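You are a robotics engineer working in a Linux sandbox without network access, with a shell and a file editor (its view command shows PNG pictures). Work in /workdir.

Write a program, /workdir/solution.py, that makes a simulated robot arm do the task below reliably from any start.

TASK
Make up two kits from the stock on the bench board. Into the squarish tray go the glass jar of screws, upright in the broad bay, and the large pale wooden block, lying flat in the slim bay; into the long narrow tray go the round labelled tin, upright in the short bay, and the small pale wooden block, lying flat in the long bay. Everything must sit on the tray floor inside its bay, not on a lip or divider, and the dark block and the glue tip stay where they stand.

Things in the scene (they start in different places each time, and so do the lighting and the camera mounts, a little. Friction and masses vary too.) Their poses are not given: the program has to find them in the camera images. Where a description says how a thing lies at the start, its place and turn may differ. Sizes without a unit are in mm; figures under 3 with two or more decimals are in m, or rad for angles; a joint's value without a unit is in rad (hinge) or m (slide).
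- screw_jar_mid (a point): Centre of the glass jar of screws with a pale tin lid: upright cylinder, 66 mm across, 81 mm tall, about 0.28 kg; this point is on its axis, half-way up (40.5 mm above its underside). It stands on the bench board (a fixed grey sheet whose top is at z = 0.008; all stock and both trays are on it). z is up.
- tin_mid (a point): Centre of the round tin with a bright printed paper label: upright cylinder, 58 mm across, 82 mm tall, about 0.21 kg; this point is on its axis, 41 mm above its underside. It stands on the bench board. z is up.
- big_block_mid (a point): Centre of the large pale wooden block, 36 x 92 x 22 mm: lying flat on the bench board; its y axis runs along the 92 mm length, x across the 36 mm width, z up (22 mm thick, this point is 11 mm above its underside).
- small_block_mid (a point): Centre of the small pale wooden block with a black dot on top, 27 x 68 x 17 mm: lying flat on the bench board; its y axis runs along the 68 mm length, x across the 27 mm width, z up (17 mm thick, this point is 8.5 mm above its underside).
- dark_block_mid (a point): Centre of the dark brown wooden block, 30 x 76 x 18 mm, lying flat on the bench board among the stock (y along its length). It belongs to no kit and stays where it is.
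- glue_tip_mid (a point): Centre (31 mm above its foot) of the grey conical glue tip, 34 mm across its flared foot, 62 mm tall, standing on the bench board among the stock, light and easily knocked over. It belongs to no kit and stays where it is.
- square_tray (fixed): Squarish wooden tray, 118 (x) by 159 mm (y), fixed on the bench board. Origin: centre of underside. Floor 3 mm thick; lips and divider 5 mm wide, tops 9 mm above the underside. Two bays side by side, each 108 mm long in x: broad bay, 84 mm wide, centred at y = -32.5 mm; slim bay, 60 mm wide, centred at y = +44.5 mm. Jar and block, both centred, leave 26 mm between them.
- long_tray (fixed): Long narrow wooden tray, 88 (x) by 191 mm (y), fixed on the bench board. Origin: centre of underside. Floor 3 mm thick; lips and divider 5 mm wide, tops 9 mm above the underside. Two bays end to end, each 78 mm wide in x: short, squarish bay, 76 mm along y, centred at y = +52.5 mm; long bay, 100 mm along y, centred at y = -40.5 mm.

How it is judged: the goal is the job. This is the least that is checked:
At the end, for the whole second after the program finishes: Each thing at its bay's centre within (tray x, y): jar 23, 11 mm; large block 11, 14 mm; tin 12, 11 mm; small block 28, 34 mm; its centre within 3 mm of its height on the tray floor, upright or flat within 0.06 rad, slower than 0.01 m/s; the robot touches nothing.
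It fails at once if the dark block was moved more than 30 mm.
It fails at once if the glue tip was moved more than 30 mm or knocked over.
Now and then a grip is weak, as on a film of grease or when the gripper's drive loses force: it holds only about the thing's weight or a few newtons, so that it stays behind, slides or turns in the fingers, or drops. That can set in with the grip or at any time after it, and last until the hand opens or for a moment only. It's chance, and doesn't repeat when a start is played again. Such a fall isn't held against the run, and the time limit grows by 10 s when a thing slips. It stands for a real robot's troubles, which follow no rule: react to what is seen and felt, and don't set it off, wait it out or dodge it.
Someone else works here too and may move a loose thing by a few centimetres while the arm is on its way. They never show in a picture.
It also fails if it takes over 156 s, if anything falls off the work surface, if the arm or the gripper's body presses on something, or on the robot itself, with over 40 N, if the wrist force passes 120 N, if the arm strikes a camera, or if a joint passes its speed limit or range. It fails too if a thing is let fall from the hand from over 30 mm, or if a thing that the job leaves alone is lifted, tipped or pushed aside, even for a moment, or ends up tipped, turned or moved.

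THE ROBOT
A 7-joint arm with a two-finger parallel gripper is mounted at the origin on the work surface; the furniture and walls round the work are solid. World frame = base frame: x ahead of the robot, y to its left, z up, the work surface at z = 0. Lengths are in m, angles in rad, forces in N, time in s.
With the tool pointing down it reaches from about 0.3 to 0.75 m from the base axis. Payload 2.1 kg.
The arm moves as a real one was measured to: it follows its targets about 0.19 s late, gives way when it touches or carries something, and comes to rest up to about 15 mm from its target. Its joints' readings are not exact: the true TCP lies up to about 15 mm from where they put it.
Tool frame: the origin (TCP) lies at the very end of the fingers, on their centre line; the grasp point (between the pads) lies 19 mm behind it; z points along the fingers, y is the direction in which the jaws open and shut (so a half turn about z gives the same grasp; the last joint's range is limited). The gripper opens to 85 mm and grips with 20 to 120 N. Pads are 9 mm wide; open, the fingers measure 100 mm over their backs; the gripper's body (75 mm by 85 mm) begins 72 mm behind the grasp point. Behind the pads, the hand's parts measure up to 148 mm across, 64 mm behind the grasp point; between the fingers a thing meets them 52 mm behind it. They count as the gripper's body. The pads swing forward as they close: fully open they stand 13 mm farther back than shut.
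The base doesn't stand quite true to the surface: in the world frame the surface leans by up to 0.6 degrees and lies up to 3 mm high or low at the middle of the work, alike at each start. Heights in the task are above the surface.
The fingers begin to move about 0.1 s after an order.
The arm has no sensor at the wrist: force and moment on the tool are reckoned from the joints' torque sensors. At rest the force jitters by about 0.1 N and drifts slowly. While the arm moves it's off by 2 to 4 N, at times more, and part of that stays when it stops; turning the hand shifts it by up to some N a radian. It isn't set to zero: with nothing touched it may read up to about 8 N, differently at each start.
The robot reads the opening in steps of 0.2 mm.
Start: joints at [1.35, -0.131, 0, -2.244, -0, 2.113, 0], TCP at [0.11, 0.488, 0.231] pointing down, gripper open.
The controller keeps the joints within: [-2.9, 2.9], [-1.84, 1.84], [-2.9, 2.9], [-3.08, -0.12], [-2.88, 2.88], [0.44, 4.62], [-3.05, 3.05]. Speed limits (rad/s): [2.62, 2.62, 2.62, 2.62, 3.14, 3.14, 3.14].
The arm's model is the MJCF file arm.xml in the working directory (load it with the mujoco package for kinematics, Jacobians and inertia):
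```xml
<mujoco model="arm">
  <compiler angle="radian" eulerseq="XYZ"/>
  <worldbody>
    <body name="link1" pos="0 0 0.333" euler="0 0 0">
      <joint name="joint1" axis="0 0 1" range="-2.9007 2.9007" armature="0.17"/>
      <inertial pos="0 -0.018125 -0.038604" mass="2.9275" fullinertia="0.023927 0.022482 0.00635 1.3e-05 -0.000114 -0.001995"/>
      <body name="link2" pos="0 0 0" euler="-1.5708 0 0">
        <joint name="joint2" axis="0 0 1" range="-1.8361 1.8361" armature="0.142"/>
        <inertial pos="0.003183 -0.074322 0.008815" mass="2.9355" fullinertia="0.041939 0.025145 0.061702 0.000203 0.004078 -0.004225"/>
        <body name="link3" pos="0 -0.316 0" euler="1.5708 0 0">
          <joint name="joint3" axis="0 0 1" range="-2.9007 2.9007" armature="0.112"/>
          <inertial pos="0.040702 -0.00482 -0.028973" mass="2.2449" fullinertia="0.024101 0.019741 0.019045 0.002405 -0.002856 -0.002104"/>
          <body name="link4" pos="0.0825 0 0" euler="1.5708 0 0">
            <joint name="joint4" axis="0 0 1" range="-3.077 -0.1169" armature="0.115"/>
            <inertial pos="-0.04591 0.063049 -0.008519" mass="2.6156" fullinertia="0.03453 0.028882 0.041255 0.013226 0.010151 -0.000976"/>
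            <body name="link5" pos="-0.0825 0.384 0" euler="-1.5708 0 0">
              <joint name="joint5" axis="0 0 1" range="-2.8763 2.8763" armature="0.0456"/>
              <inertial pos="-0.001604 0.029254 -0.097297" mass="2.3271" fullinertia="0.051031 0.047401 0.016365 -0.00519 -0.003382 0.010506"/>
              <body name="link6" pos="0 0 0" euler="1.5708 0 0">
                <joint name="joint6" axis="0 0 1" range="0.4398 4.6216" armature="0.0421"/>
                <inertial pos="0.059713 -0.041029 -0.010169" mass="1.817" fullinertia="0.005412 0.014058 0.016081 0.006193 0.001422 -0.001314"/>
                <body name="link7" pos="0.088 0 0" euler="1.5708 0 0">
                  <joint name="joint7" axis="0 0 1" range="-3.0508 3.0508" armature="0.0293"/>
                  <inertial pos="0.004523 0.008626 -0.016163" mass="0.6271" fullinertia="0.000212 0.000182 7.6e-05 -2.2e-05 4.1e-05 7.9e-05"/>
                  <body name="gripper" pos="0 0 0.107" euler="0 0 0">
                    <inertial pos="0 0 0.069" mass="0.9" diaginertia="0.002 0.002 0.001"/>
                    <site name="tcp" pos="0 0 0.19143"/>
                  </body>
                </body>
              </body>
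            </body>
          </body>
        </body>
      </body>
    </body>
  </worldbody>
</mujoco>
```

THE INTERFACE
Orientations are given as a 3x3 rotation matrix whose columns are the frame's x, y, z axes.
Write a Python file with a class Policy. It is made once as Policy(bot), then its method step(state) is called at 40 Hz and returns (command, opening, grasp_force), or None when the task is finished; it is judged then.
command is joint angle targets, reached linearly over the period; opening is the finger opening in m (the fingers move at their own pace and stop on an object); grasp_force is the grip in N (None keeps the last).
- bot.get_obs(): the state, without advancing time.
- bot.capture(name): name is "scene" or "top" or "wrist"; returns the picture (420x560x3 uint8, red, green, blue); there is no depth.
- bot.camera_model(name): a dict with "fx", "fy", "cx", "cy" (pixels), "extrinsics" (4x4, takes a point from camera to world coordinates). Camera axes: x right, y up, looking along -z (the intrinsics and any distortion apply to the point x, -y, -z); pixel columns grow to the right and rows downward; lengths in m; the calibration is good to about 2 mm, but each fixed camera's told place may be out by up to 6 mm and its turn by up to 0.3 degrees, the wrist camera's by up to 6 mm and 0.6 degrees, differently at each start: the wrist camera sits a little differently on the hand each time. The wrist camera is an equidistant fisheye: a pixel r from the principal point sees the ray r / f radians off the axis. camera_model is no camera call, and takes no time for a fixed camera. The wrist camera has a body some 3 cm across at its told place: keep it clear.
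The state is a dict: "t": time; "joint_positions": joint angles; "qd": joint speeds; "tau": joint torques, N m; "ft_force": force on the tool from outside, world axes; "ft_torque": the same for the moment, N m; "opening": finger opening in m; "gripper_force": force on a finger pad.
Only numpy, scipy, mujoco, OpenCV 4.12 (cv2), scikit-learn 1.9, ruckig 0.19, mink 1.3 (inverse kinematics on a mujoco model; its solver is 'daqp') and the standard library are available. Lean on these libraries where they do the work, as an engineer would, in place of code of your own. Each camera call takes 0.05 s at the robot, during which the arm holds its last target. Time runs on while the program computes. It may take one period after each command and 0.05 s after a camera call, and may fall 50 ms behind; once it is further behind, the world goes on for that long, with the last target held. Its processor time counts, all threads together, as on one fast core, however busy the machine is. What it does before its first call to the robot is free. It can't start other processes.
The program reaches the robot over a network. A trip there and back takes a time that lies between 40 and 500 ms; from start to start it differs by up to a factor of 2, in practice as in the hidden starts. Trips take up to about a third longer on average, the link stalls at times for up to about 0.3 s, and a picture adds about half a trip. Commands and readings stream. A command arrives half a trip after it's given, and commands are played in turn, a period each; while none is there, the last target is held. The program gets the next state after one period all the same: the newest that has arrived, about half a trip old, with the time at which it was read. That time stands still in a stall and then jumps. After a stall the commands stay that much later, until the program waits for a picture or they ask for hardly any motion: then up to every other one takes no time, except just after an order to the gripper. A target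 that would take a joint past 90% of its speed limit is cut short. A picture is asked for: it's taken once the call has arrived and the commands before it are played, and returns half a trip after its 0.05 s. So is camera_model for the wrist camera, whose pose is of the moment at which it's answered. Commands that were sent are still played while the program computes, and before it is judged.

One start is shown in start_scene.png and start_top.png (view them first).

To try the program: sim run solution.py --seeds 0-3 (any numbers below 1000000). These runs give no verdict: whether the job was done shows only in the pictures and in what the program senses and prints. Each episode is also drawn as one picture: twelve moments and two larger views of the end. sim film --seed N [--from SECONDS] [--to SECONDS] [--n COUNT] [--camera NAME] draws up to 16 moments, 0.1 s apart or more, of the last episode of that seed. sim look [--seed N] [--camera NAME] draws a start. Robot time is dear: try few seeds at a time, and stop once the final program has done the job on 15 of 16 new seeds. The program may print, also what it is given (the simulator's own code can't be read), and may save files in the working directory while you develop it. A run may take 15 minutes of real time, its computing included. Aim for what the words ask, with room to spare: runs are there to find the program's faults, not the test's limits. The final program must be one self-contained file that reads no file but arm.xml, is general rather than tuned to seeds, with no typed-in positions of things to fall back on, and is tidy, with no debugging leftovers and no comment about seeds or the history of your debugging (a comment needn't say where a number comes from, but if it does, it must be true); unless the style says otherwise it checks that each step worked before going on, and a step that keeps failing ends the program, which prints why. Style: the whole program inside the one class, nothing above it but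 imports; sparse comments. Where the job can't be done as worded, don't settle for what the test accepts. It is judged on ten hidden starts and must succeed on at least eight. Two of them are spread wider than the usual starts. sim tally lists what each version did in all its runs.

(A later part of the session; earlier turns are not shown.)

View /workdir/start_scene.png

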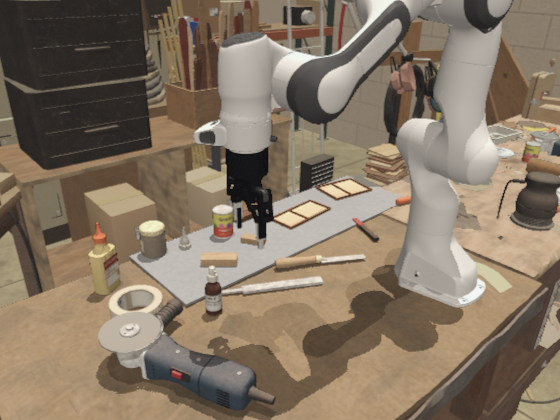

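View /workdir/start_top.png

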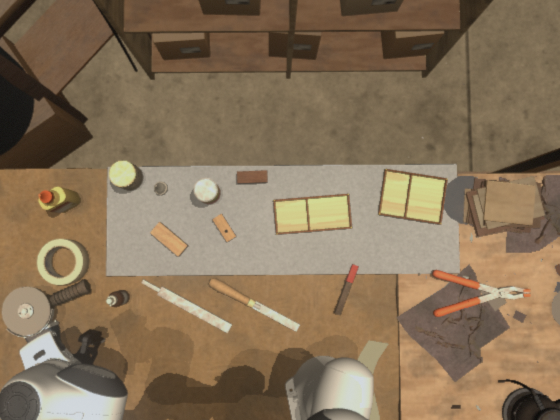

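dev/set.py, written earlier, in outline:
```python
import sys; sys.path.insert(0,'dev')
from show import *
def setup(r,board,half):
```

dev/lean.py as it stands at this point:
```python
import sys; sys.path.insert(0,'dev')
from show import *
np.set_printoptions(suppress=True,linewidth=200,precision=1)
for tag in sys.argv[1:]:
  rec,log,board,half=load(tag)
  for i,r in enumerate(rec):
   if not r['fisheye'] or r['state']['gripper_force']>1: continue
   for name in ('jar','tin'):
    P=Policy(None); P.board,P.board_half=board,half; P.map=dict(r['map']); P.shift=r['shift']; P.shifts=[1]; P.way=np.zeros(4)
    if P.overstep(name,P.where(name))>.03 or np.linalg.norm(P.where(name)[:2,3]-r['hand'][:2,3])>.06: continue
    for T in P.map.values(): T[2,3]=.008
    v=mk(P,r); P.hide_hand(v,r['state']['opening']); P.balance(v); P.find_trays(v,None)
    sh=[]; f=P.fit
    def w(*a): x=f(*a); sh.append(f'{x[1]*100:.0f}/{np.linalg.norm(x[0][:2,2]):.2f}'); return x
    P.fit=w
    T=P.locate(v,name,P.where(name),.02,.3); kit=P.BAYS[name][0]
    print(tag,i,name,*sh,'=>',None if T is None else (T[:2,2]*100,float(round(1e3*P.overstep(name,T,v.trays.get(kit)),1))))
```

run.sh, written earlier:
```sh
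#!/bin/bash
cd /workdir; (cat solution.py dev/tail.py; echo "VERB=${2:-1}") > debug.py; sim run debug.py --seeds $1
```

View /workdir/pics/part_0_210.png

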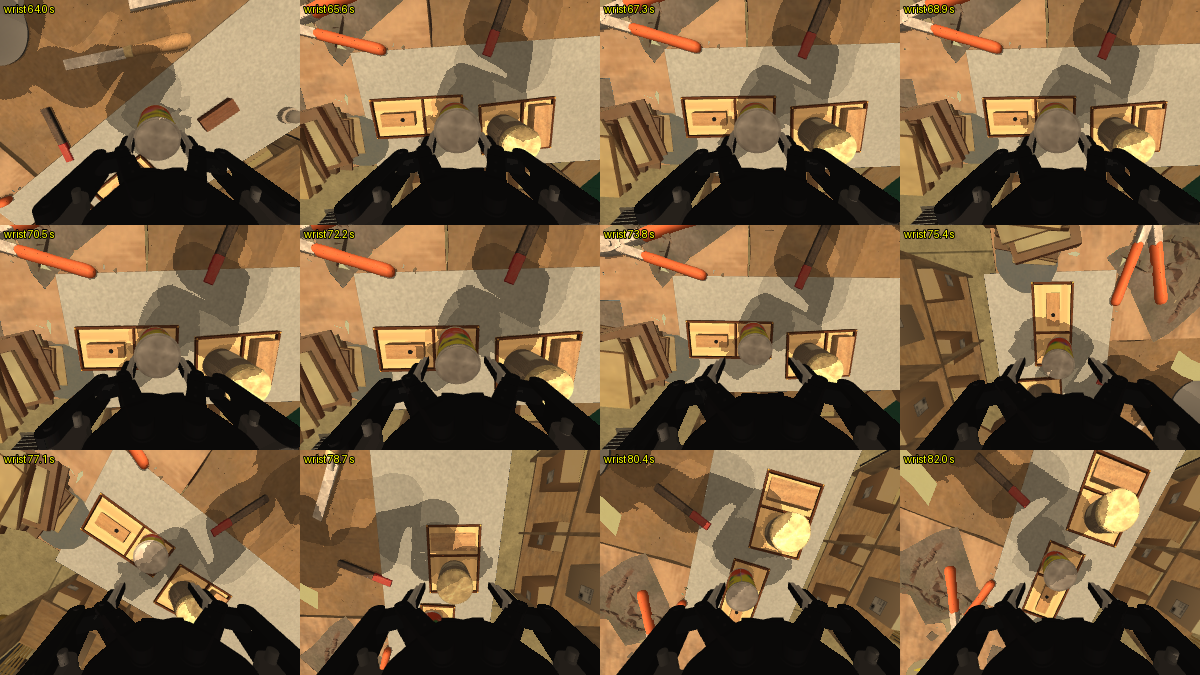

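```bash
cd /workdir && sim film --seed 210 --from 75.5 --to 75.6 --n 1 --camera wrist; sim film --seed 210 --from 70 --to 76 --n 4 --camera scene; sim film --seed 210 --from 77 --to 79 --n 4 --camera top;  python - <<'E'
import cv2,glob,numpy as np
for f in sorted(glob.glob('pics/part_*_210.png')): print(f,cv2.imread(f).shape)
im=cv2.imread('pics/film_45_210.png')[675:,:600]
cv2.imwrite('m.png',cv2.resize(im[150:350,220:420],None,fx=5,fy=5,interpolation=cv2.INTER_CUBIC))
E
```

View /workdir/m.png

```text
picture: /workdir/pics/part_1_210.png
picture: /workdir/pics/part_2_210.png
picture: /workdir/pics/part_3_210.png
pics/part_0_210.png (675, 1200, 3)
pics/part_1_210.png (450, 1200, 3)
pics/part_2_210.png (900, 1200, 3)
pics/part_3_210.png (900, 1200, 3)
```

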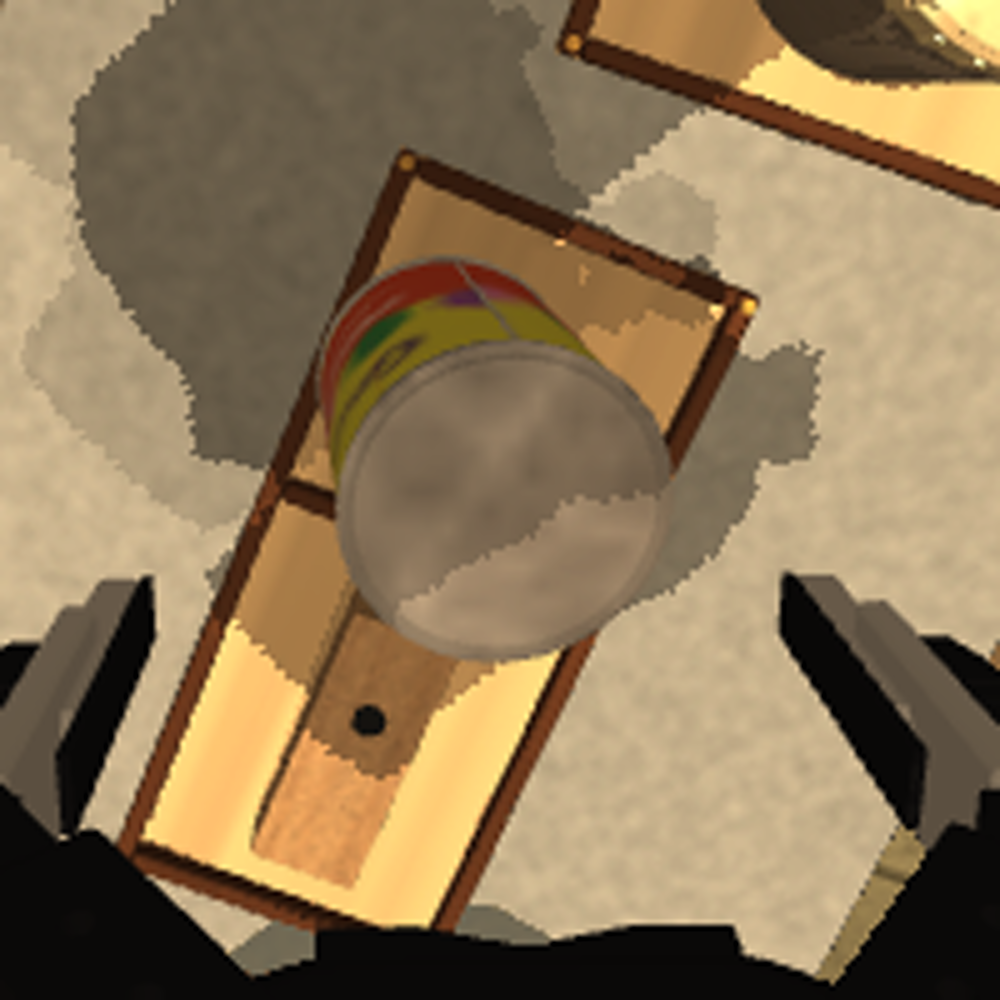

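```bash
cd /workdir && cat > dev/lean.py <<'E'
import sys; sys.path.insert(0,'dev')
from set import *
np.set_printoptions(suppress=True,precision=1,linewidth=200)
def scene(f,rows):
    rec,log,board,half=load('5493'); r=dict(rec[-1]); r['image']=cv2.resize(cv2.imread(f)[rows:rows+450,:600,::-1],(560,420),interpolation=cv2.INTER_AREA)
    P,v=setup(r,board,half); P.hide_hand(v,.085); v.neutral=P.tint(v.image[30:60,260:300]).mean((0,1))*0+[0.05,0.1]
    c=np.r_[v.hand[:2,3],.013]
    sc,T=P.search(v,'long tray',c,.06,np.linspace(0,2*np.pi,80,endpoint=False))
    for k in range(2):
        v.free[:]=1; P.hide_hand(v,.085); P.paint(v,v.free,P.apply(P.bay('tin',T),P.rings('tin')),0,8)
        T,sh=P.fit(v,'long tray',T,[.01,.01,.02,0,0,.2],(7,4,2))
    print('tray',sc,sh,T[:3,3]*1e3)
    v.free[:]=1; P.hide_hand(v,.085)
    P.shift=np.array([0,0,T[2,3]-.008]); P.map={'long tray':T@np.eye(4),'square tray':P.pose([5,5,0])}; P.map['long tray'][2,3]=.008
    v.trays={'long tray':T}; P.mark_lips(v,'long tray',T); P.map['tin']=P.bay('tin')
    return P,v,T
if __name__=='__main__':
  out=[]
  for f,rows in (('pics/film_45_210.png',675),('pics/part_1_210.png',0)):
    P,v,K=scene(f,rows); B=P.bay('tin',K)
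    big=cv2.resize((v.image[...,::-1]-8).astype('u1'),None,fx=4,fy=4,interpolation=cv2.INTER_CUBIC)
    def draw(n,T,c):
        for u in P.project(v,P.apply(T,P.outline(n,T,v.T[:3,3])[0])): cv2.circle(big,tuple(((u+.5)*4-.5).round().astype(int).tolist()),2,c,-1)
    f0=P.fit; R=[]
    def w(*a):
        x=f0(*a); e=np.linalg.inv(B)@x[0]; print('  fit',round(x[1],2),e[:3,3]*1e3,e[:2,2]*100,round(P.overstep('tin',x[0])*1e3,1)); R.append(x); return x
    P.fit=w; T=P.locate(v,'tin',B,.022,.2); print(None if T is None else P.in_bay(v,'tin',T))
    draw('long tray',K,(0,255,0)); draw('tin',R[0][0],(0,0,255)); draw('tin',max(R,key=lambda x:x[1])[0],(255,0,0))
    out.append(big[500:1400,750:1600])
  cv2.imwrite('m.png',np.hstack(out))
E
python dev/lean.py
```

View /workdir/m.png

```text
tray 0.3992061913013458 0.43243243243243246 [ 541.2 -174.5   17.2]
Traceback (most recent call last):
  File "/workdir/dev/lean.py", line 27, in <module>
    P.fit=w; T=P.locate(v,'tin',B,.022,.2); print(None if T is None else P.in_bay(v,'tin',T))
               ~~~~~~~~^^^^^^^^^^^^^^^^^^^
  File "/workdir/solution.py", line 404, in locate
    matches = [self.match(cued, name, guess, reach, turn, keep_height) for cued in self.cues(view, name, guess)]
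               ~~~~~~~~~~^^^^^^^^^^^^^^^^^^^^^^^^^^^^^^^^^^^^^^^^^^^^^
  File "/workdir/solution.py", line 390, in match
    score, start = self.search(view, name, guess[:3, 3], reach, yaws,
                   ~~~~~~~~~~~^^^^^^^^^^^^^^^^^^^^^^^^^^^^^^^^^^^^^^^
  File "/workdir/solution.py", line 365, in search
    gate = gate * allowed(places.reshape(-1, 3)).reshape(gate.shape)
                  ~~~~~~~~~~~~~~~~~~~~~~~~~~~~~~~~~~~~~~^^^^^^^^^^^^
ValueError: cannot reshape array of size 1 into shape (23,23)
```

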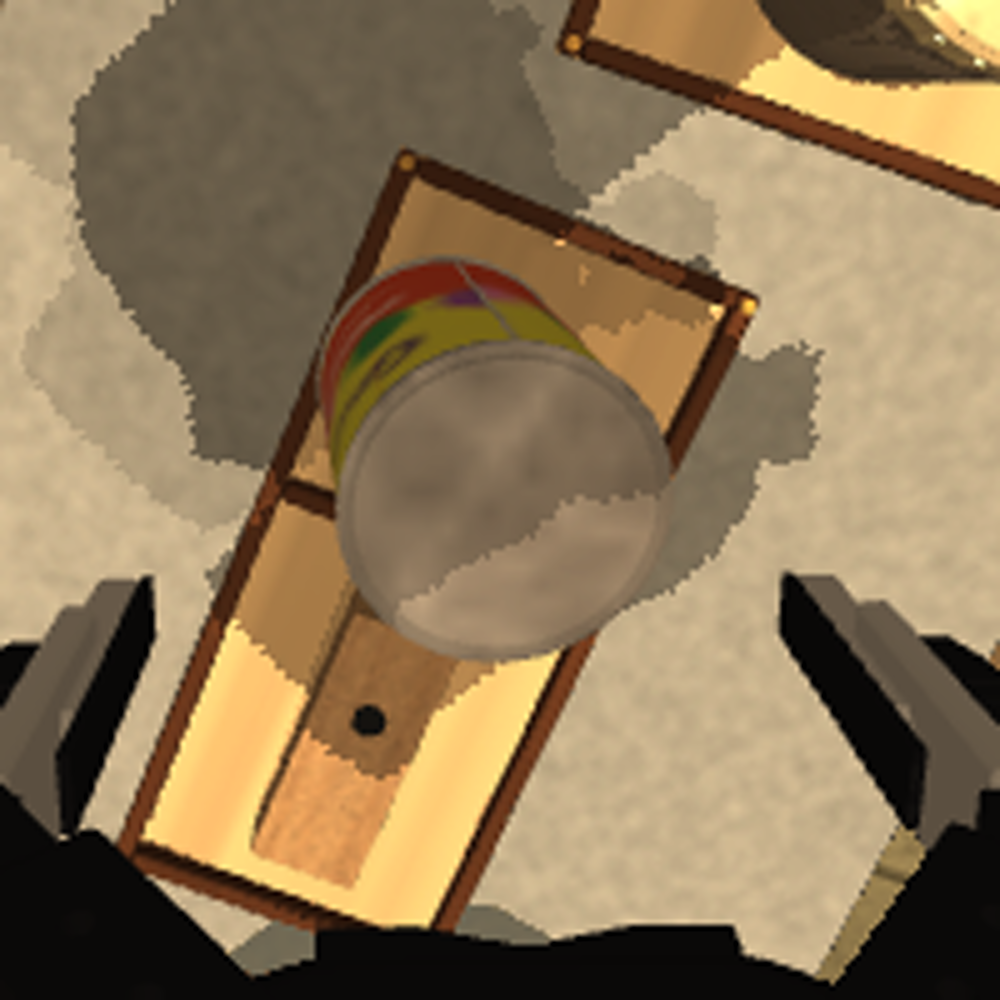

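```bash
cd /workdir && cat dev/run.sh; cat > dev/tail2.py <<'E'

Logged = Policy
class Policy(Logged):
    def set_down(s,way,width):
        n=getattr(s,'cur',None); todo=s.inject.get(n)
        if todo and s.overstep(n,s.pose(way[:3]))<.03:
            d=todo.pop(0); B=s.bay(n); way=way+np.r_[B[:3,:2]@d,0]; print('INJECT',n,d)
            yield from super().set_down(way,width)
            yield from s.move(s.at_height(s.way[2]+.045),speed=.15,rest=.25)
            w=s.way.copy(); s.look(); ids=[len(s.rec)-1]
            for a in (1.57,-1.57,.8,0):
                if abs(w[3]+a-np.arctan2(w[1],w[0]))<2.7:
                    yield from s.travel(s.at_height(s.hover_z(),w)+[0,0,0,a]); s.look(); ids.append(len(s.rec)-1)
            print('LEANVIEWS',n,ids)
            yield from s.move(w-[0,0,.045,0],speed=.1); s.sync(False)
        else: yield from super().set_down(way,width)
    def take_to(s,n,park=None):
        s.cur=n; return (yield from super().take_to(n,park))
    def fill(s):
        s.inject=INJECT
        for n in INJECT: yield from s.take_to(n)
        raise s.Failure('experiment over')
E
cat solution.py dev/tail.py dev/tail2.py > debug.py; echo "VERB=0
INJECT={'tin':[[.012,0]],'jar':[[0,.013]]}" >> debug.py; sim run debug.py --seeds 210;  f=$(ls -t dev/log_* | head -1); echo $f; cat $f
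```

```text
#!/bin/bash
cd /workdir; (cat solution.py dev/tail.py; echo "VERB=${2:-1}") > debug.py; sim run debug.py --seeds $1
seed 210: ran (76.88 s, 1.46 s of it while the program computed)
  peaks (forces smoothed over 0.04 s; joint_speed as a share of its limit): {'wrist_N': 13.07, 'joint_speed': 0.6}; upsets: ['screw_jar was moved 23 mm at 3.4 s']
  printed:
       cal True 1.0 [ -68.     4.9 -171.3] [ -71.6    8.9 -172. ]
       overstep tin 543.5
       grip tin 0 0.058 0.08 yaw 1.18 1.16 gap 50 glue tip
       lift 102
    INJECT tin [0.012, 0]
    LEANVIEWS tin [7, 8, 9, 10]
      30.1 s  the tin isn't seen to be seated in its bay
       grip tin 0 0.058 0.08 yaw -0.0 0.38 gap 214 small block
       lift 38
       overstep tin -7.5
      44.6 s  the tin is in its bay
       overstep jar 345.0
       grip jar 0 0.066 0.085 yaw 0.39 0.05 gap 53 tin
       lift 38
    INJECT jar [0, 0.013]
    LEANVIEWS jar [24, 25, 26, 27, 28]
       overstep jar -7.8
      75.4 s  the jar is in its bay
    Stopped: experiment over
    tag 3070 friction [[-1.08, -1.69, 0.0, -0.88, 0.0, -0.6, -0.34], [1.22, -0.14, 0.0, 1.13, 0.0, 0.66, 0.45]]
seed 210 drawn, picture: /workdir/pics/film_46_210.png
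1 run
dev/log_3070.txt
   cal True 1.0 [ -68.     4.9 -171.3] [ -71.6    8.9 -172. ]
   4.3 look#1 at [0.408 0.358 0.118 1.183] err [ 2.7 -3.4 -4.7  5.2] tilt [-2. -1.] Fz -0.0 op 85.0 0
         jar [-14.4  -2.    3.2] z 11.2 [0.73]
         tin [ 5.  13.8  6.3] z 14.3 [0.97]
         dark block [ 9.3 10.8  4.9] z 12.9 [1.0]
   overstep tin 543.5
   5.9 look#2 at [0.41  0.373 0.105 1.177] err [-0.3 -1.9  0.2 -1.2] tilt [2. 2.] Fz -0.2 op 79.9 0
         tin [-0.   0.2  0.6] z 14.9 [0.98]
   7.6 look#3 at [0.412 0.374 0.065 1.177] err [ 1.5 -0.7  0.1 -1.4] tilt [1. 1.] Fz 0.6 op 79.9 0
         tin [-0.5  0.9  0. ] z 14.9 [0.94]
   grip tin 0 0.058 0.08 yaw 1.18 1.16 gap 50 glue tip
   8.4 sync [0.412  0.3747 0.0662 1.1769] err [0.4 0.4 0.9 0.1] F [ 0.2 -1.8  0.5] op 55.8 65
   lift 102
   10.2 look#4 at [0.412 0.374 0.169 1.176] err [ 0.1 -0.8  1.1 -0.9] tilt [1. 0.] Fz -3.0 op 55.8 65
         held [ 0.1  0.  51.3] (array([ 0.5, -0.1, 51.2]), array([0., 0.])) [0.98]
         long tray [-5.3 -5.8  4.4] z 17.3 [1.0]
   14.2 look#5 at [ 0.416 -0.177  0.166  1.162] err [-2.6  0.8 -2.6 -2.5] tilt [-8.  6.] Fz -1.4 op 55.8 65
         held [ 0.5 -0.1 51.2] (array([ 0.6, -0.1, 51.1]), array([0., 0.])) [1.0]
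         long tray [ 1.2  2.4 -1.2] z 16.1 [0.86]
   15.9 look#6 at [ 0.412 -0.181  0.089  1.165] err [-0.4  3.1 -2.7  0.5] tilt [-3.  2.] Fz -1.7 op 55.8 65
         held [ 0.5 -0.1 51.2] (array([ 0.5, -0.2, 51. ]), array([0., 0.])) [0.98]
INJECT tin [0.012, 0]
   17.3 sync [ 0.4147 -0.168   0.0733  1.1656] err [2.7 1.  9.  0.9] F [-0.4 -1.1  5.8] op 55.8 65
         square tray [-3.  -1.6  1.2] z 17.3 [1.0]
         long tray [-0.3 -0.7  0.8] z 16.9 [0.8]
   19.2 look#7 at [ 0.417 -0.168  0.118  1.166] err [ 2.1 -0.4  0.1  0. ] tilt [-1.  2.] Fz -0.5 op 76.0 0
         square tray [-2.6  0.3 -3.6] z 13.3 [0.99]
         long tray [-0.2 -0.6  0.2] z 17.1 [0.71]
   22.2 look#8 at [ 0.418 -0.169  0.132 -0.404] err [ 3.  -0.7  0.   0.7] tilt [-0.  3.] Fz 0.3 op 76.0 0
         square tray [-2.8  1.2 -3.4] z 13.7 [1.0]
         long tray [-0.5  0.2 -0.9] z 16.2 [0.78]
   25.0 look#9 at [ 0.416 -0.168  0.131  1.965] err [ 0.8  0.3 -0.8 -1. ] tilt [2. 2.] Fz 0.2 op 76.0 0
         square tray [-1.9 -0.2 -0.1] z 16.1 [1.0]
         long tray [0.6 0.1 0.8] z 17.0 [0.83]
   26.9 look#10 at [ 0.415 -0.168  0.131  1.166] err [ 0.6  0.3 -0.   0.6] tilt [2. 2.] Fz 0.1 op 76.0 0
LEANVIEWS tin [7, 8, 9, 10]
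   28.5 sync [ 0.4133 -0.1675  0.0734  1.1654] err [-1.4  0.5  0.1 -0.2] F [ 1.9 -1.5  1. ] op 76.0 0
         square tray None z None [0.0]
         long tray [ 0.1  0.4 -0.5] z 16.5 [0.92]
   30.1 look#11 at [ 0.415 -0.168  0.122  1.165] err [ 1.6 -0.1  3.3  0.1] tilt [1. 2.] Fz 0.8 op 76.0 0
         tin [ 2.1 -2.2  5.1] z 21.6 [0.78, 0.97, 0.95, 0.82, 0.88, 0.97]
  30.1 s  the tin isn't seen to be seated in its bay
         square tray [-2.5  0.4 -2. ] z 14.7 [1.0]
         long tray [ 0.1 -0.   0. ] z 16.8 [0.96]
   31.4 look#12 at [ 0.416 -0.168  0.13   1.178] err [ 0.6  1.2 -1.6  1.2] tilt [-3.  4.] Fz 0.2 op 85.0 0
         tin [-0.7  0.7  4.8] z 21.6 [0.81, 0.76, 1.0, 0.81, 0.94, 0.8]
         square tray [-1.2  1.6 -4.4] z 11.8 [0.99]
         long tray [1.2 0.3 1.1] z 17.4 [0.92]
   34.1 look#13 at [ 0.414 -0.172  0.113 -0.   ] err [0.1 1.7 1.4 1.3] tilt [ 8. -1.] Fz 0.6 op 79.9 0
         tin [ 0.7  0.2 -1.3] z 20.2 [0.88, 1.0, 1.0, 0.86, 0.83, 0.99]
         square tray [-1.7  2.9 -6. ] z 11.4 [1.0]
         long tray [ 0.9  1.  -0.8] z 16.5 [0.87]
   35.9 look#14 at [ 0.416 -0.173  0.07   0.   ] err [ 0.3  0.7 -0.1  1.8] tilt [ 3. -2.] Fz 0.1 op 79.9 0
         tin [0.7 1.1 0.2] z 20.4 [0.8, 1.0, 1.0, 0.78, 0.73, 0.87]
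   grip tin 0 0.058 0.08 yaw -0.0 0.38 gap 214 small block
   36.9 sync [ 0.4159 -0.1726  0.0698  0.0012] err [ 0.3  0.3 -0.3  0.8] F [ 1.3 -2.6 -1.9] op 55.8 64
   lift 38
         square tray [-3.4  0.3 -4.6] z 11.9 [1.0]
         long tray [-1.  -1.   0.6] z 17.1 [0.93]
   38.3 look#15 at [ 0.417 -0.173  0.109  0.001] err [ 1.5 -0.2  1.5  0.1] tilt [0. 2.] Fz -3.2 op 55.8 64
         held [ 0.2  0.  49.6] (array([-0.3, -0.3, 49.5]), array([-0.,  0.])) [1.0]
         long tray [-0.  -0.1 -0.1] z 17.1 [0.94]
   40.0 look#16 at [ 0.414 -0.181  0.108  0.381] err [0.8 1.3 0.5 1.3] tilt [2. 1.] Fz -1.8 op 55.8 64
         held [-0.3 -0.3 49.5] (array([-0.4, -0.3, 49.2]), array([-0.,  0.])) [1.0]
   41.7 sync [ 0.4134 -0.1809  0.0666  0.3815] err [1.4 0.3 3.1 2.1] F [ 0.9 -2.7  0.8] op 55.8 64
   42.6 sync [ 0.4135 -0.1809  0.0665  0.3817] err [0.  0.  8.  0.2] F [-0.3 -2.4  4.7] op 55.8 64
         long tray [-0.3 -0.1 -0.2] z 16.9 [0.93]
   44.6 look#17 at [ 0.415 -0.18   0.114  0.383] err [1.6 0.6 2.4 1.6] tilt [1. 1.] Fz -1.2 op 76.0 0
         tin [-2.3 -0.4  3. ] z 19.9 [1.0]
   overstep tin -7.5
  44.6 s  the tin is in its bay
   47.9 look#18 at [0.303 0.292 0.129 0.393] err [-3.1 -0.2 -0.7  0.4] tilt [-5.  3.] Fz 0.7 op 85.0 0
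         jar [ 1.2  3.2 -3.1] z 11.2 [0.99]
         dark block None z None [0.0]
   overstep jar 345.0
   49.4 look#19 at [0.308 0.295 0.099 0.392] err [ 0.  -0.1 -1.3 -0.4] tilt [0. 5.] Fz 0.7 op 85.0 0
         jar [-0.3  0.6  0.1] z 11.3 [0.99]
   51.1 look#20 at [0.308 0.295 0.06  0.393] err [ 0.3 -0.4 -0.1 -0.2] tilt [2. 3.] Fz 0.3 op 85.0 0
         jar [-0.4  0.9  0. ] z 11.3 [0.98]
   grip jar 0 0.066 0.085 yaw 0.39 0.05 gap 53 tin
   52.0 sync [0.3084 0.2962 0.0608 0.3923] err [ 0.8  0.8  1.2 -0.3] F [ 2.1 -2.   3.9] op 62.6 71
   lift 38
   53.4 look#21 at [0.309 0.296 0.098 0.39 ] err [ 0.2 -0.5 -0.7 -2.5] tilt [-8. -3.] Fz -3.8 op 62.6 71
         held [-1.6  0.  49.4] (array([-1. ,  0.1, 49. ]), array([ 0.01, -0.  ])) [0.96]
         square tray [-2.6 -2.9  1.4] z 14.2 [0.97]
   56.7 look#22 at [ 0.456 -0.051  0.095  0.047] err [-0.5  1.7 -3.3  1.3] tilt [-6.  1.] Fz -2.6 op 62.6 71
         held [-1.   0.1 49. ] (array([-1. ,  0. , 48.8]), array([ 0.01, -0.  ])) [0.98]
         square tray [ 0.3  0.7 -0.2] z 13.9 [0.96]
   58.0 look#23 at [ 0.453 -0.055  0.086  0.045] err [-0.4  0.4 -0.2 -1.5] tilt [1. 0.] Fz -2.9 op 62.6 71
         held [-1.   0.1 49. ] (array([-0.9,  0. , 48.9]), array([ 0.01, -0.  ])) [1.0]
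INJECT jar [0, 0.013]
   59.5 sync [ 0.4405 -0.0547  0.065   0.0465] err [1.5 0.2 5.1 0.5] F [-0.1 -1.9  2.7] op 62.6 71
         square tray [-0.9 -0.5  0.6] z 14.5 [0.79]
   61.5 look#24 at [ 0.444 -0.054  0.113  0.047] err [3.5 0.3 3.1 0.1] tilt [-0.  3.] Fz 0.0 op 83.9 0
         square tray [-0.1 -0.  -1. ] z 13.5 [0.7]
   64.4 look#25 at [ 0.442 -0.055  0.129  1.616] err [ 1.8 -0.4 -0.7 -0.7] tilt [-5.  4.] Fz 0.4 op 83.9 0
         square tray [ 0.1 -0.7  0.9] z 14.4 [0.91]
   67.6 look#26 at [ 0.441 -0.056  0.128 -1.524] err [ 0.4 -1.  -0.4 -0.7] tilt [1. 4.] Fz 0.5 op 83.9 0
         square tray [ 0.3  0.6 -0.4] z 14.1 [0.79]
   70.5 look#27 at [ 0.44  -0.054  0.129  0.848] err [-0.5  1.2 -0.5  1.1] tilt [-3.  4.] Fz -0.2 op 83.9 0
         square tray [-0.2 -0.5  0.9] z 14.9 [0.85]
   72.4 look#28 at [ 0.442 -0.055  0.13   0.046] err [ 1.3 -0.6  0.8 -0.2] tilt [5. 3.] Fz 0.3 op 83.9 0
LEANVIEWS jar [24, 25, 26, 27, 28]
   74.0 sync [ 0.4395 -0.0544  0.0652  0.0466] err [-1.   0.3  0.2  0.1] F [ 1.1 -2.4  1. ] op 83.9 0
         square tray [-0.   0.6 -1.1] z 13.9 [0.97]
   75.4 look#29 at [ 0.441 -0.054  0.114  0.047] err [ 1.4  0.5  3.6 -0. ] tilt [1. 3.] Fz 0.8 op 83.9 0
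         jar [ 0.3 -2.   3. ] z 16.9 [0.95]
   overstep jar -7.8
  75.4 s  the jar is in its bay
Stopped: experiment over
```

```bash
cd /workdir && python dev/replay.py 3070:7,8,9,10,11,12,13,14:T; cp m.png m2.png; python - <<'E'
import cv2,numpy as np
im=cv2.imread('pics/part_0_210.png')
t=[im[225*(i//4)+80:225*(i//4)+180,300*(i%4)+105:300*(i%4)+205] for i in range(8)]
t=[cv2.resize(x,None,fx=5,fy=5,interpolation=cv2.INTER_CUBIC) for x in t]
cv2.imwrite('m.png',np.vstack([np.hstack(t[:4]),np.hstack(t[4:])]))
E
```

View /workdir/m.png

View /workdir/m2.png

```text
3070:7,8,9,10,11,12,13,14:T 7 ['s0.28', 0] None {'square tray': 17, 'long tray': 17}
3070:7,8,9,10,11,12,13,14:T 8 ['s0.28', 0] None {'square tray': 13, 'long tray': 17}
3070:7,8,9,10,11,12,13,14:T 9 ['s0.28', 0] None {'square tray': 14, 'long tray': 16}
3070:7,8,9,10,11,12,13,14:T 10 ['s0.28', 0] None {'square tray': 16, 'long tray': 17}
3070:7,8,9,10,11,12,13,14:T 11 ['s0.68', 78, 97, 95, 82, 88, 97] (array([ 415.8, -168.9,   21.6]), array([-2.6, -8.4]), np.float64(4.0)) {'long tray': 16}
3070:7,8,9,10,11,12,13,14:T 12 ['s0.64', 81, 76, 100, 81, 94, 80] (array([ 414.9, -168.6,   21.6]), array([-1.4, -9.3]), np.float64(4.6)) {'square tray': 15, 'long tray': 17}
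3070:7,8,9,10,11,12,13,14:T 13 ['s0.71', 88, 100, 100, 86, 83, 99] (array([ 415.7, -168.5,   20.2]), array([-0.7, -9.2]), np.float64(4.2)) {'square tray': 12, 'long tray': 17}
3070:7,8,9,10,11,12,13,14:T 14 ['s0.61', 82, 100, 100, 75, 71, 88] (array([ 416.3, -167.3,   20.4]), array([-0.6, -9.5]), np.float64(4.4)) {'square tray': 11, 'long tray': 17}
```

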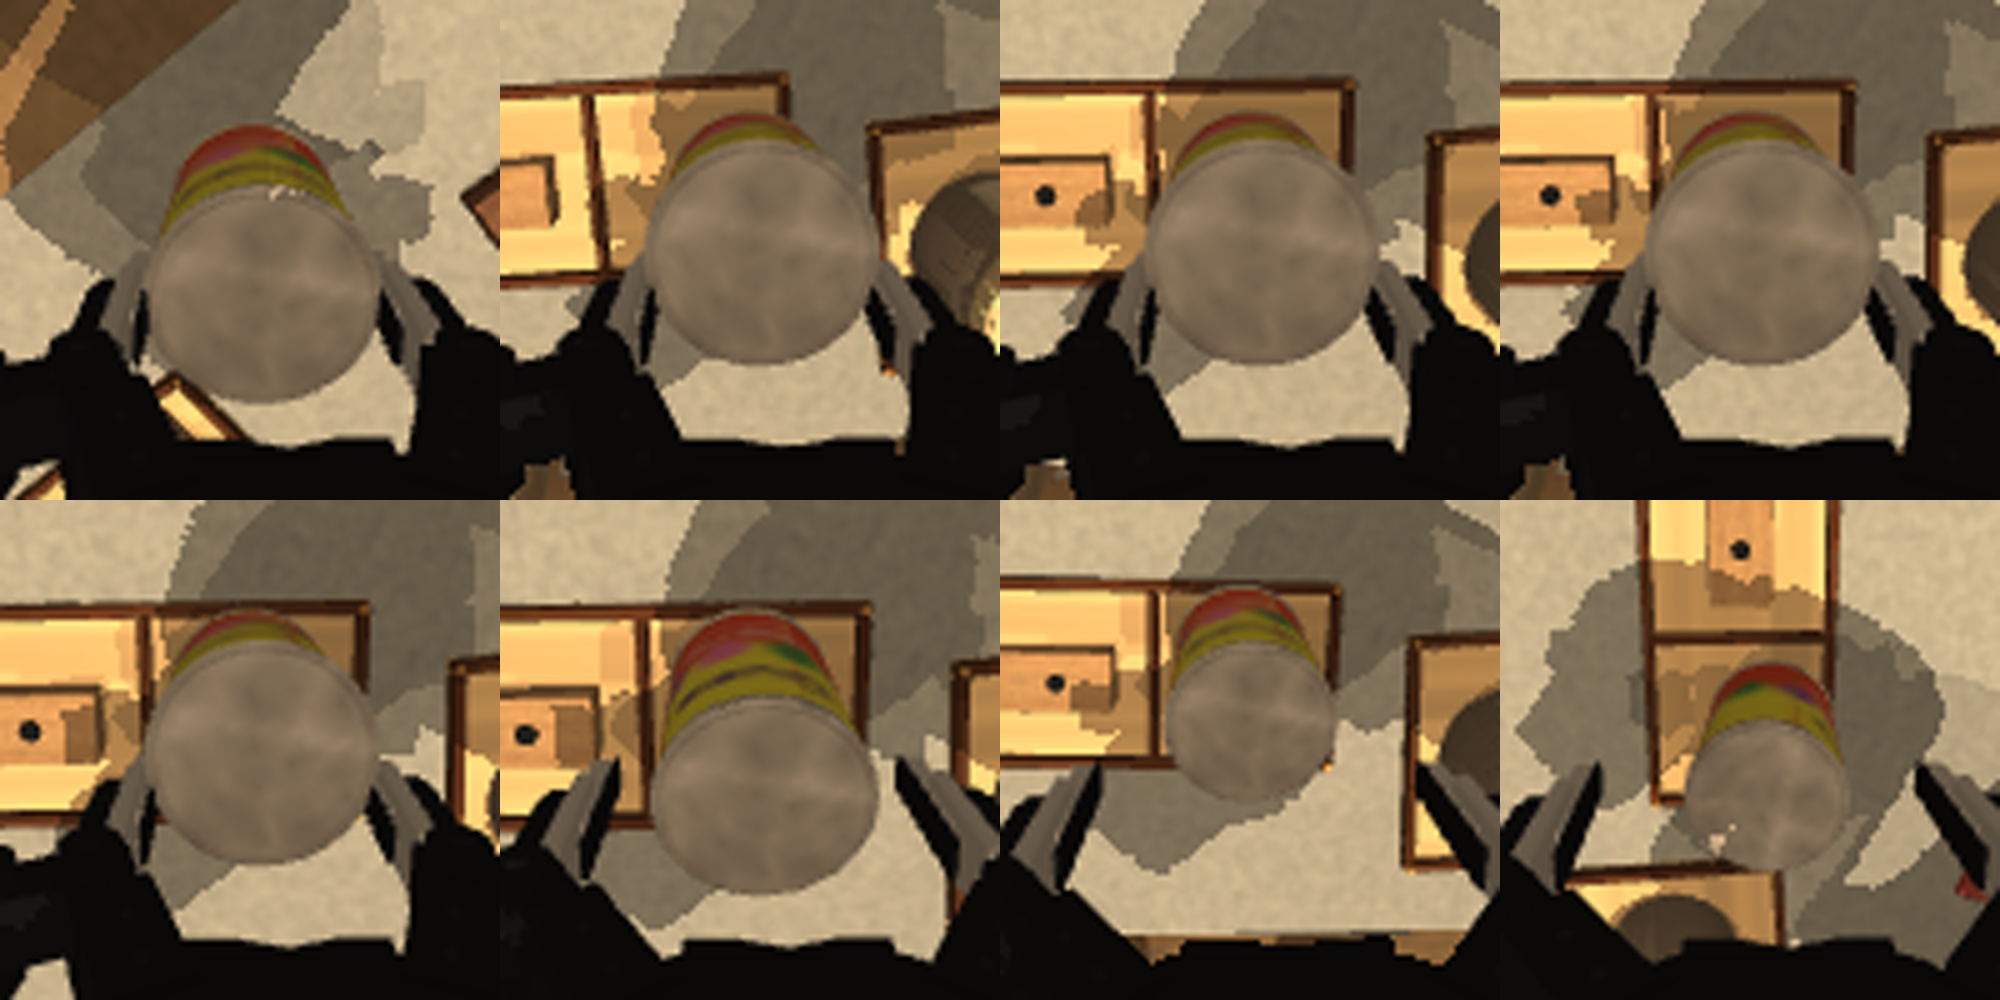

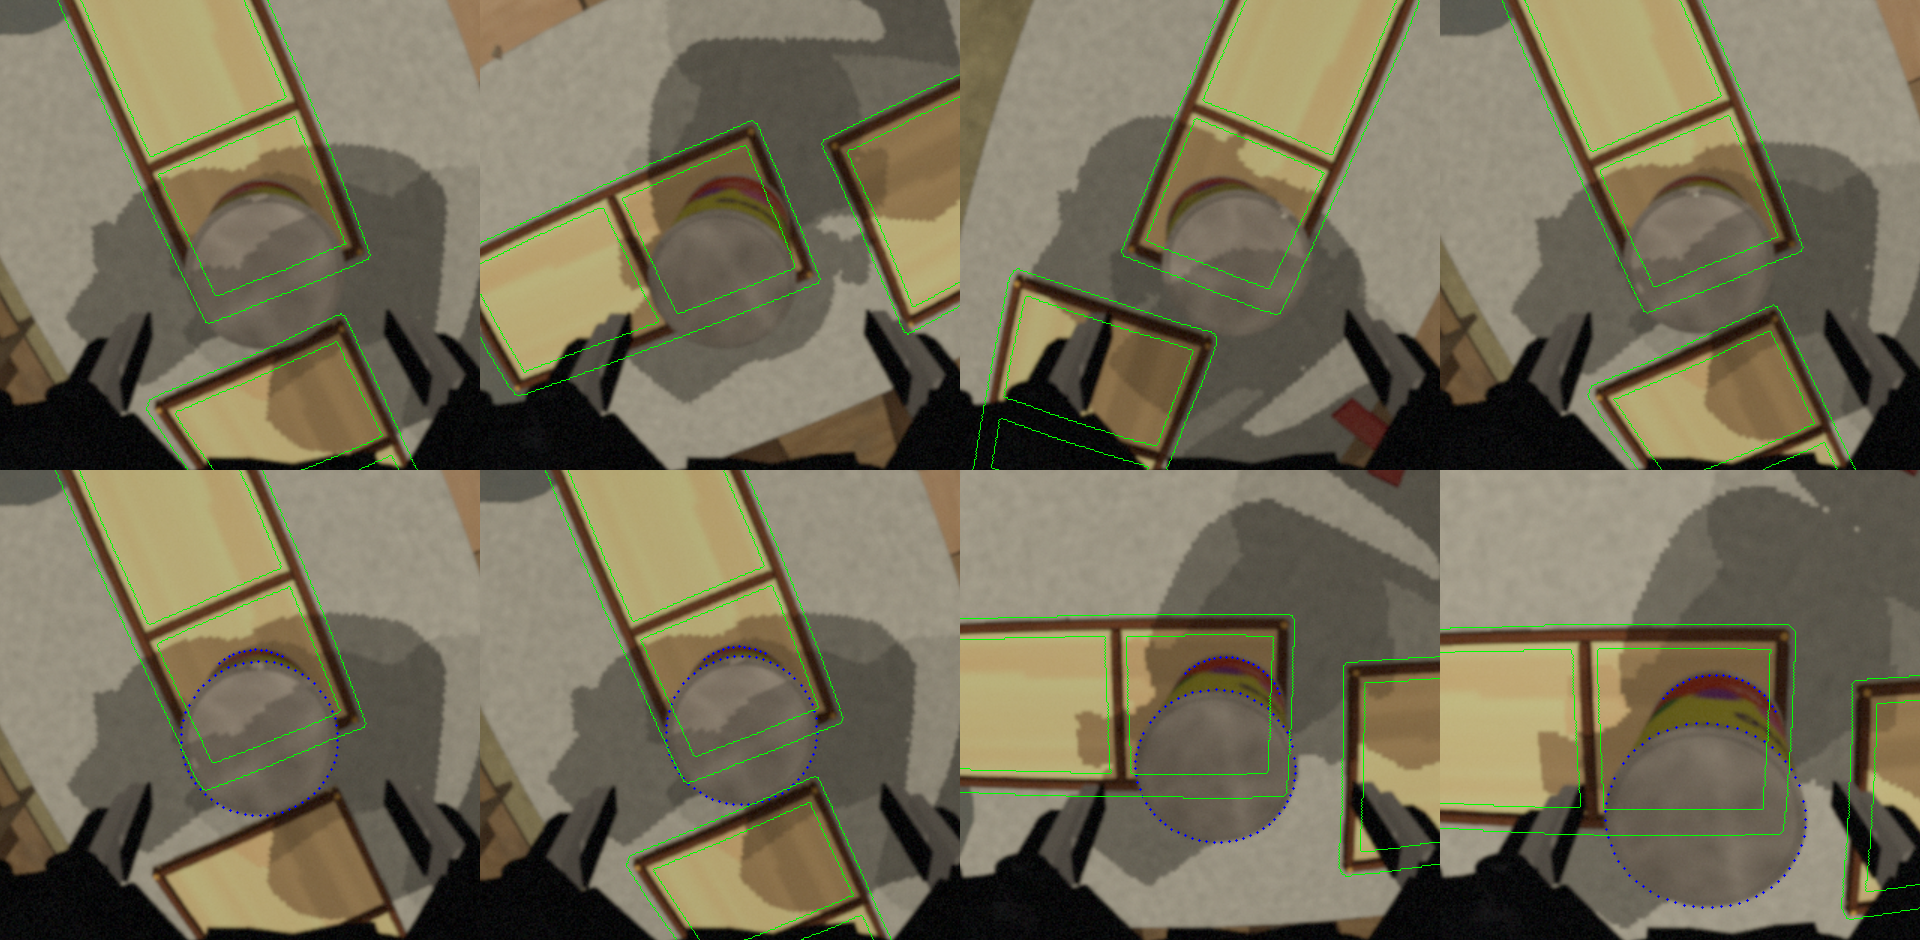

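```bash
cd /workdir && cat > dev/foot.py <<'E'
import sys; sys.path.insert(0,'dev')
from set import *
np.set_printoptions(suppress=True,precision=2,linewidth=200)
tiles=[]
for name in ('tin','jar'):
 for tag in TAGS+['3070']:
  rec,log,board,half=load(tag)
  c=[(i,r,f) for i,r in enumerate(rec) if r['fisheye'] and r['state']['gripper_force']<1 for f in r['fits'] if f[0]==name and f[2]>.9 and f[1][1,3]<.13 and np.linalg.norm(f[1][:2,3]-r['hand'][:2,3])<.012 and f[1][2,2]>.999]
  if not c: continue
  i,r,f=c[-1]; P,v=setup(r,board,half); P.hide_hand(v,r['state']['opening']); P.balance(v)
  o=P.outline(name,f[1],v.T[:3,3]); m=o[0][:,2]<.02; px,n=P.image_edges(v,f[1],[x[m] for x in o])
  t=lambda d: P.tint(P.sample(v.image,(px+n*d)[None])[0])-v.neutral
  l=lambda d: np.log(P.sample(v.image,(px+n*d)[None])[0].mean(1))
  print(name,tag,i,m.sum(),'out',np.percentile(t(3),[10,90],0).T.ravel(),'in3',np.percentile(t(-3),[10,90],0).T.ravel(),'in8',np.percentile(t(-8),[10,90],0).T.ravel(),'dl',np.percentile(l(2)-l(-2),[10,90]))
  u=px.mean(0).astype(int); tiles.append(cv2.resize(r['image'][u[1]-30:u[1]+50,u[0]-60:u[0]+60,::-1],None,fx=2.6,fy=2.6,interpolation=cv2.INTER_CUBIC))
while len(tiles)%6: tiles.append(tiles[0]*0)
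cv2.imwrite('m.png',np.vstack([np.hstack(tiles[i:i+6]) for i in range(0,len(tiles),6)]))
E
python dev/foot.py
```

View /workdir/m.png

```text
tin 1312 28 19 out [0.11 0.13 0.21 0.24] in3 [0.14 0.89 0.06 0.46] in8 [0.01 0.09 0.63 0.98] dl [0.65 0.94]
tin 1504 33 18 out [0.01 0.08 0.21 0.23] in3 [ 0.4   0.64 -0.15  0.21] in8 [0.04 0.11 0.37 0.79] dl [0.7  0.89]
tin 1917 29 20 out [0.07 0.09 0.19 0.27] in3 [0.14 0.55 0.14 0.53] in8 [-0.03  0.13  0.26  0.81] dl [0.43 0.67]
tin 2260 29 20 out [0.13 0.16 0.23 0.25] in3 [0.42 0.76 0.13 0.25] in8 [ 0.07  0.45 -0.41  0.8 ] dl [0.48 0.63]
tin 251 29 19 out [0.13 0.17 0.23 0.26] in3 [0.26 0.8  0.11 0.65] in8 [0.02 0.14 0.33 1.01] dl [0.36 0.94]
tin 397 30 18 out [0.11 0.12 0.21 0.25] in3 [0.21 0.89 0.09 0.59] in8 [0.04 0.27 0.01 0.89] dl [0.53 0.7 ]
tin 451 27 19 out [0.16 0.18 0.2  0.23] in3 [0.26 0.76 0.09 0.36] in8 [-0.04  0.07  0.52  0.81] dl [0.31 0.47]
tin 5493 29 18 out [0.12 0.16 0.2  0.27] in3 [0.11 0.65 0.09 0.58] in8 [0.03 0.09 0.28 0.73] dl [0.28 0.92]
tin 6000 30 19 out [0.14 0.16 0.17 0.21] in3 [0.34 0.73 0.13 0.42] in8 [0.06 0.24 0.02 0.82] dl [0.31 0.51]
tin 6702 27 20 out [0.11 0.13 0.24 0.26] in3 [0.25 0.6  0.15 0.33] in8 [ 0.02  0.28 -0.09  0.69] dl [0.39 0.55]
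tin 7036 19 21 out [0.15 0.16 0.2  0.24] in3 [0.27 0.61 0.11 0.27] in8 [-0.05  0.54 -0.16  0.84] dl [0.18 0.51]
tin 8995 22 21 out [0.1  0.12 0.22 0.27] in3 [0.33 0.52 0.1  0.28] in8 [-0.16  0.03  0.44  0.69] dl [0.36 0.57]
tin 9253 29 20 out [0.16 0.19 0.2  0.27] in3 [0.33 0.76 0.1  0.61] in8 [-0.    0.12  0.48  0.98] dl [0.38 0.75]
tin 9891 28 19 out [0.13 0.14 0.23 0.27] in3 [0.33 0.79 0.08 0.38] in8 [-0.1   0.11  0.54  0.79] dl [0.3  0.45]
tin 3070 17 20 out [0.14 0.17 0.16 0.28] in3 [0.21 0.95 0.16 0.5 ] in8 [ 0.01  0.48 -0.48  0.91] dl [0.36 0.63]
jar 1312 21 19 out [0.13 0.15 0.27 0.29] in3 [0.07 0.11 0.09 0.15] in8 [0.07 0.12 0.09 0.15] dl [0.54 0.73]
jar 1504 26 17 out [0.   0.15 0.23 0.3 ] in3 [0.07 0.1  0.1  0.16] in8 [0.08 0.1  0.11 0.22] dl [0.73 1.1 ]
jar 1917 21 18 out [0.09 0.12 0.28 0.31] in3 [0.03 0.08 0.14 0.18] in8 [0.06 0.09 0.15 0.22] dl [0.06 0.71]
jar 251 22 18 out [0.16 0.18 0.26 0.3 ] in3 [0.05 0.11 0.09 0.19] in8 [0.07 0.13 0.11 0.22] dl [0.37 0.79]
jar 397 24 19 out [0.07 0.14 0.24 0.29] in3 [0.05 0.08 0.09 0.11] in8 [0.09 0.11 0.1  0.16] dl [-0.35  0.37]
jar 451 20 18 out [0.14 0.14 0.19 0.2 ] in3 [0.05 0.08 0.08 0.11] in8 [0.09 0.12 0.1  0.17] dl [0.4  0.57]
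jar 5493 22 19 out [0.15 0.16 0.25 0.28] in3 [0.05 0.1  0.11 0.14] in8 [0.06 0.1  0.09 0.21] dl [0.14 0.74]
jar 6000 24 19 out [0.14 0.16 0.21 0.23] in3 [0.09 0.12 0.09 0.13] in8 [0.1  0.12 0.1  0.14] dl [0.37 0.73]
jar 6702 21 20 out [0.09 0.11 0.23 0.25] in3 [0.06 0.11 0.16 0.2 ] in8 [0.07 0.09 0.17 0.22] dl [0.28 0.66]
jar 7036 26 19 out [0.15 0.17 0.23 0.25] in3 [0.05 0.12 0.09 0.15] in8 [0.06 0.1  0.1  0.15] dl [0.34 0.74]
jar 785 22 19 out [0.11 0.16 0.25 0.3 ] in3 [0.08 0.1  0.12 0.18] in8 [0.08 0.1  0.12 0.17] dl [0.32 0.92]
jar 8995 30 20 out [0.09 0.12 0.26 0.29] in3 [0.03 0.07 0.17 0.22] in8 [0.05 0.07 0.2  0.23] dl [0.3  0.61]
jar 3070 29 20 out [0.16 0.17 0.24 0.27] in3 [0.06 0.14 0.06 0.11] in8 [0.07 0.11 0.06 0.15] dl [0.17 0.56]
```

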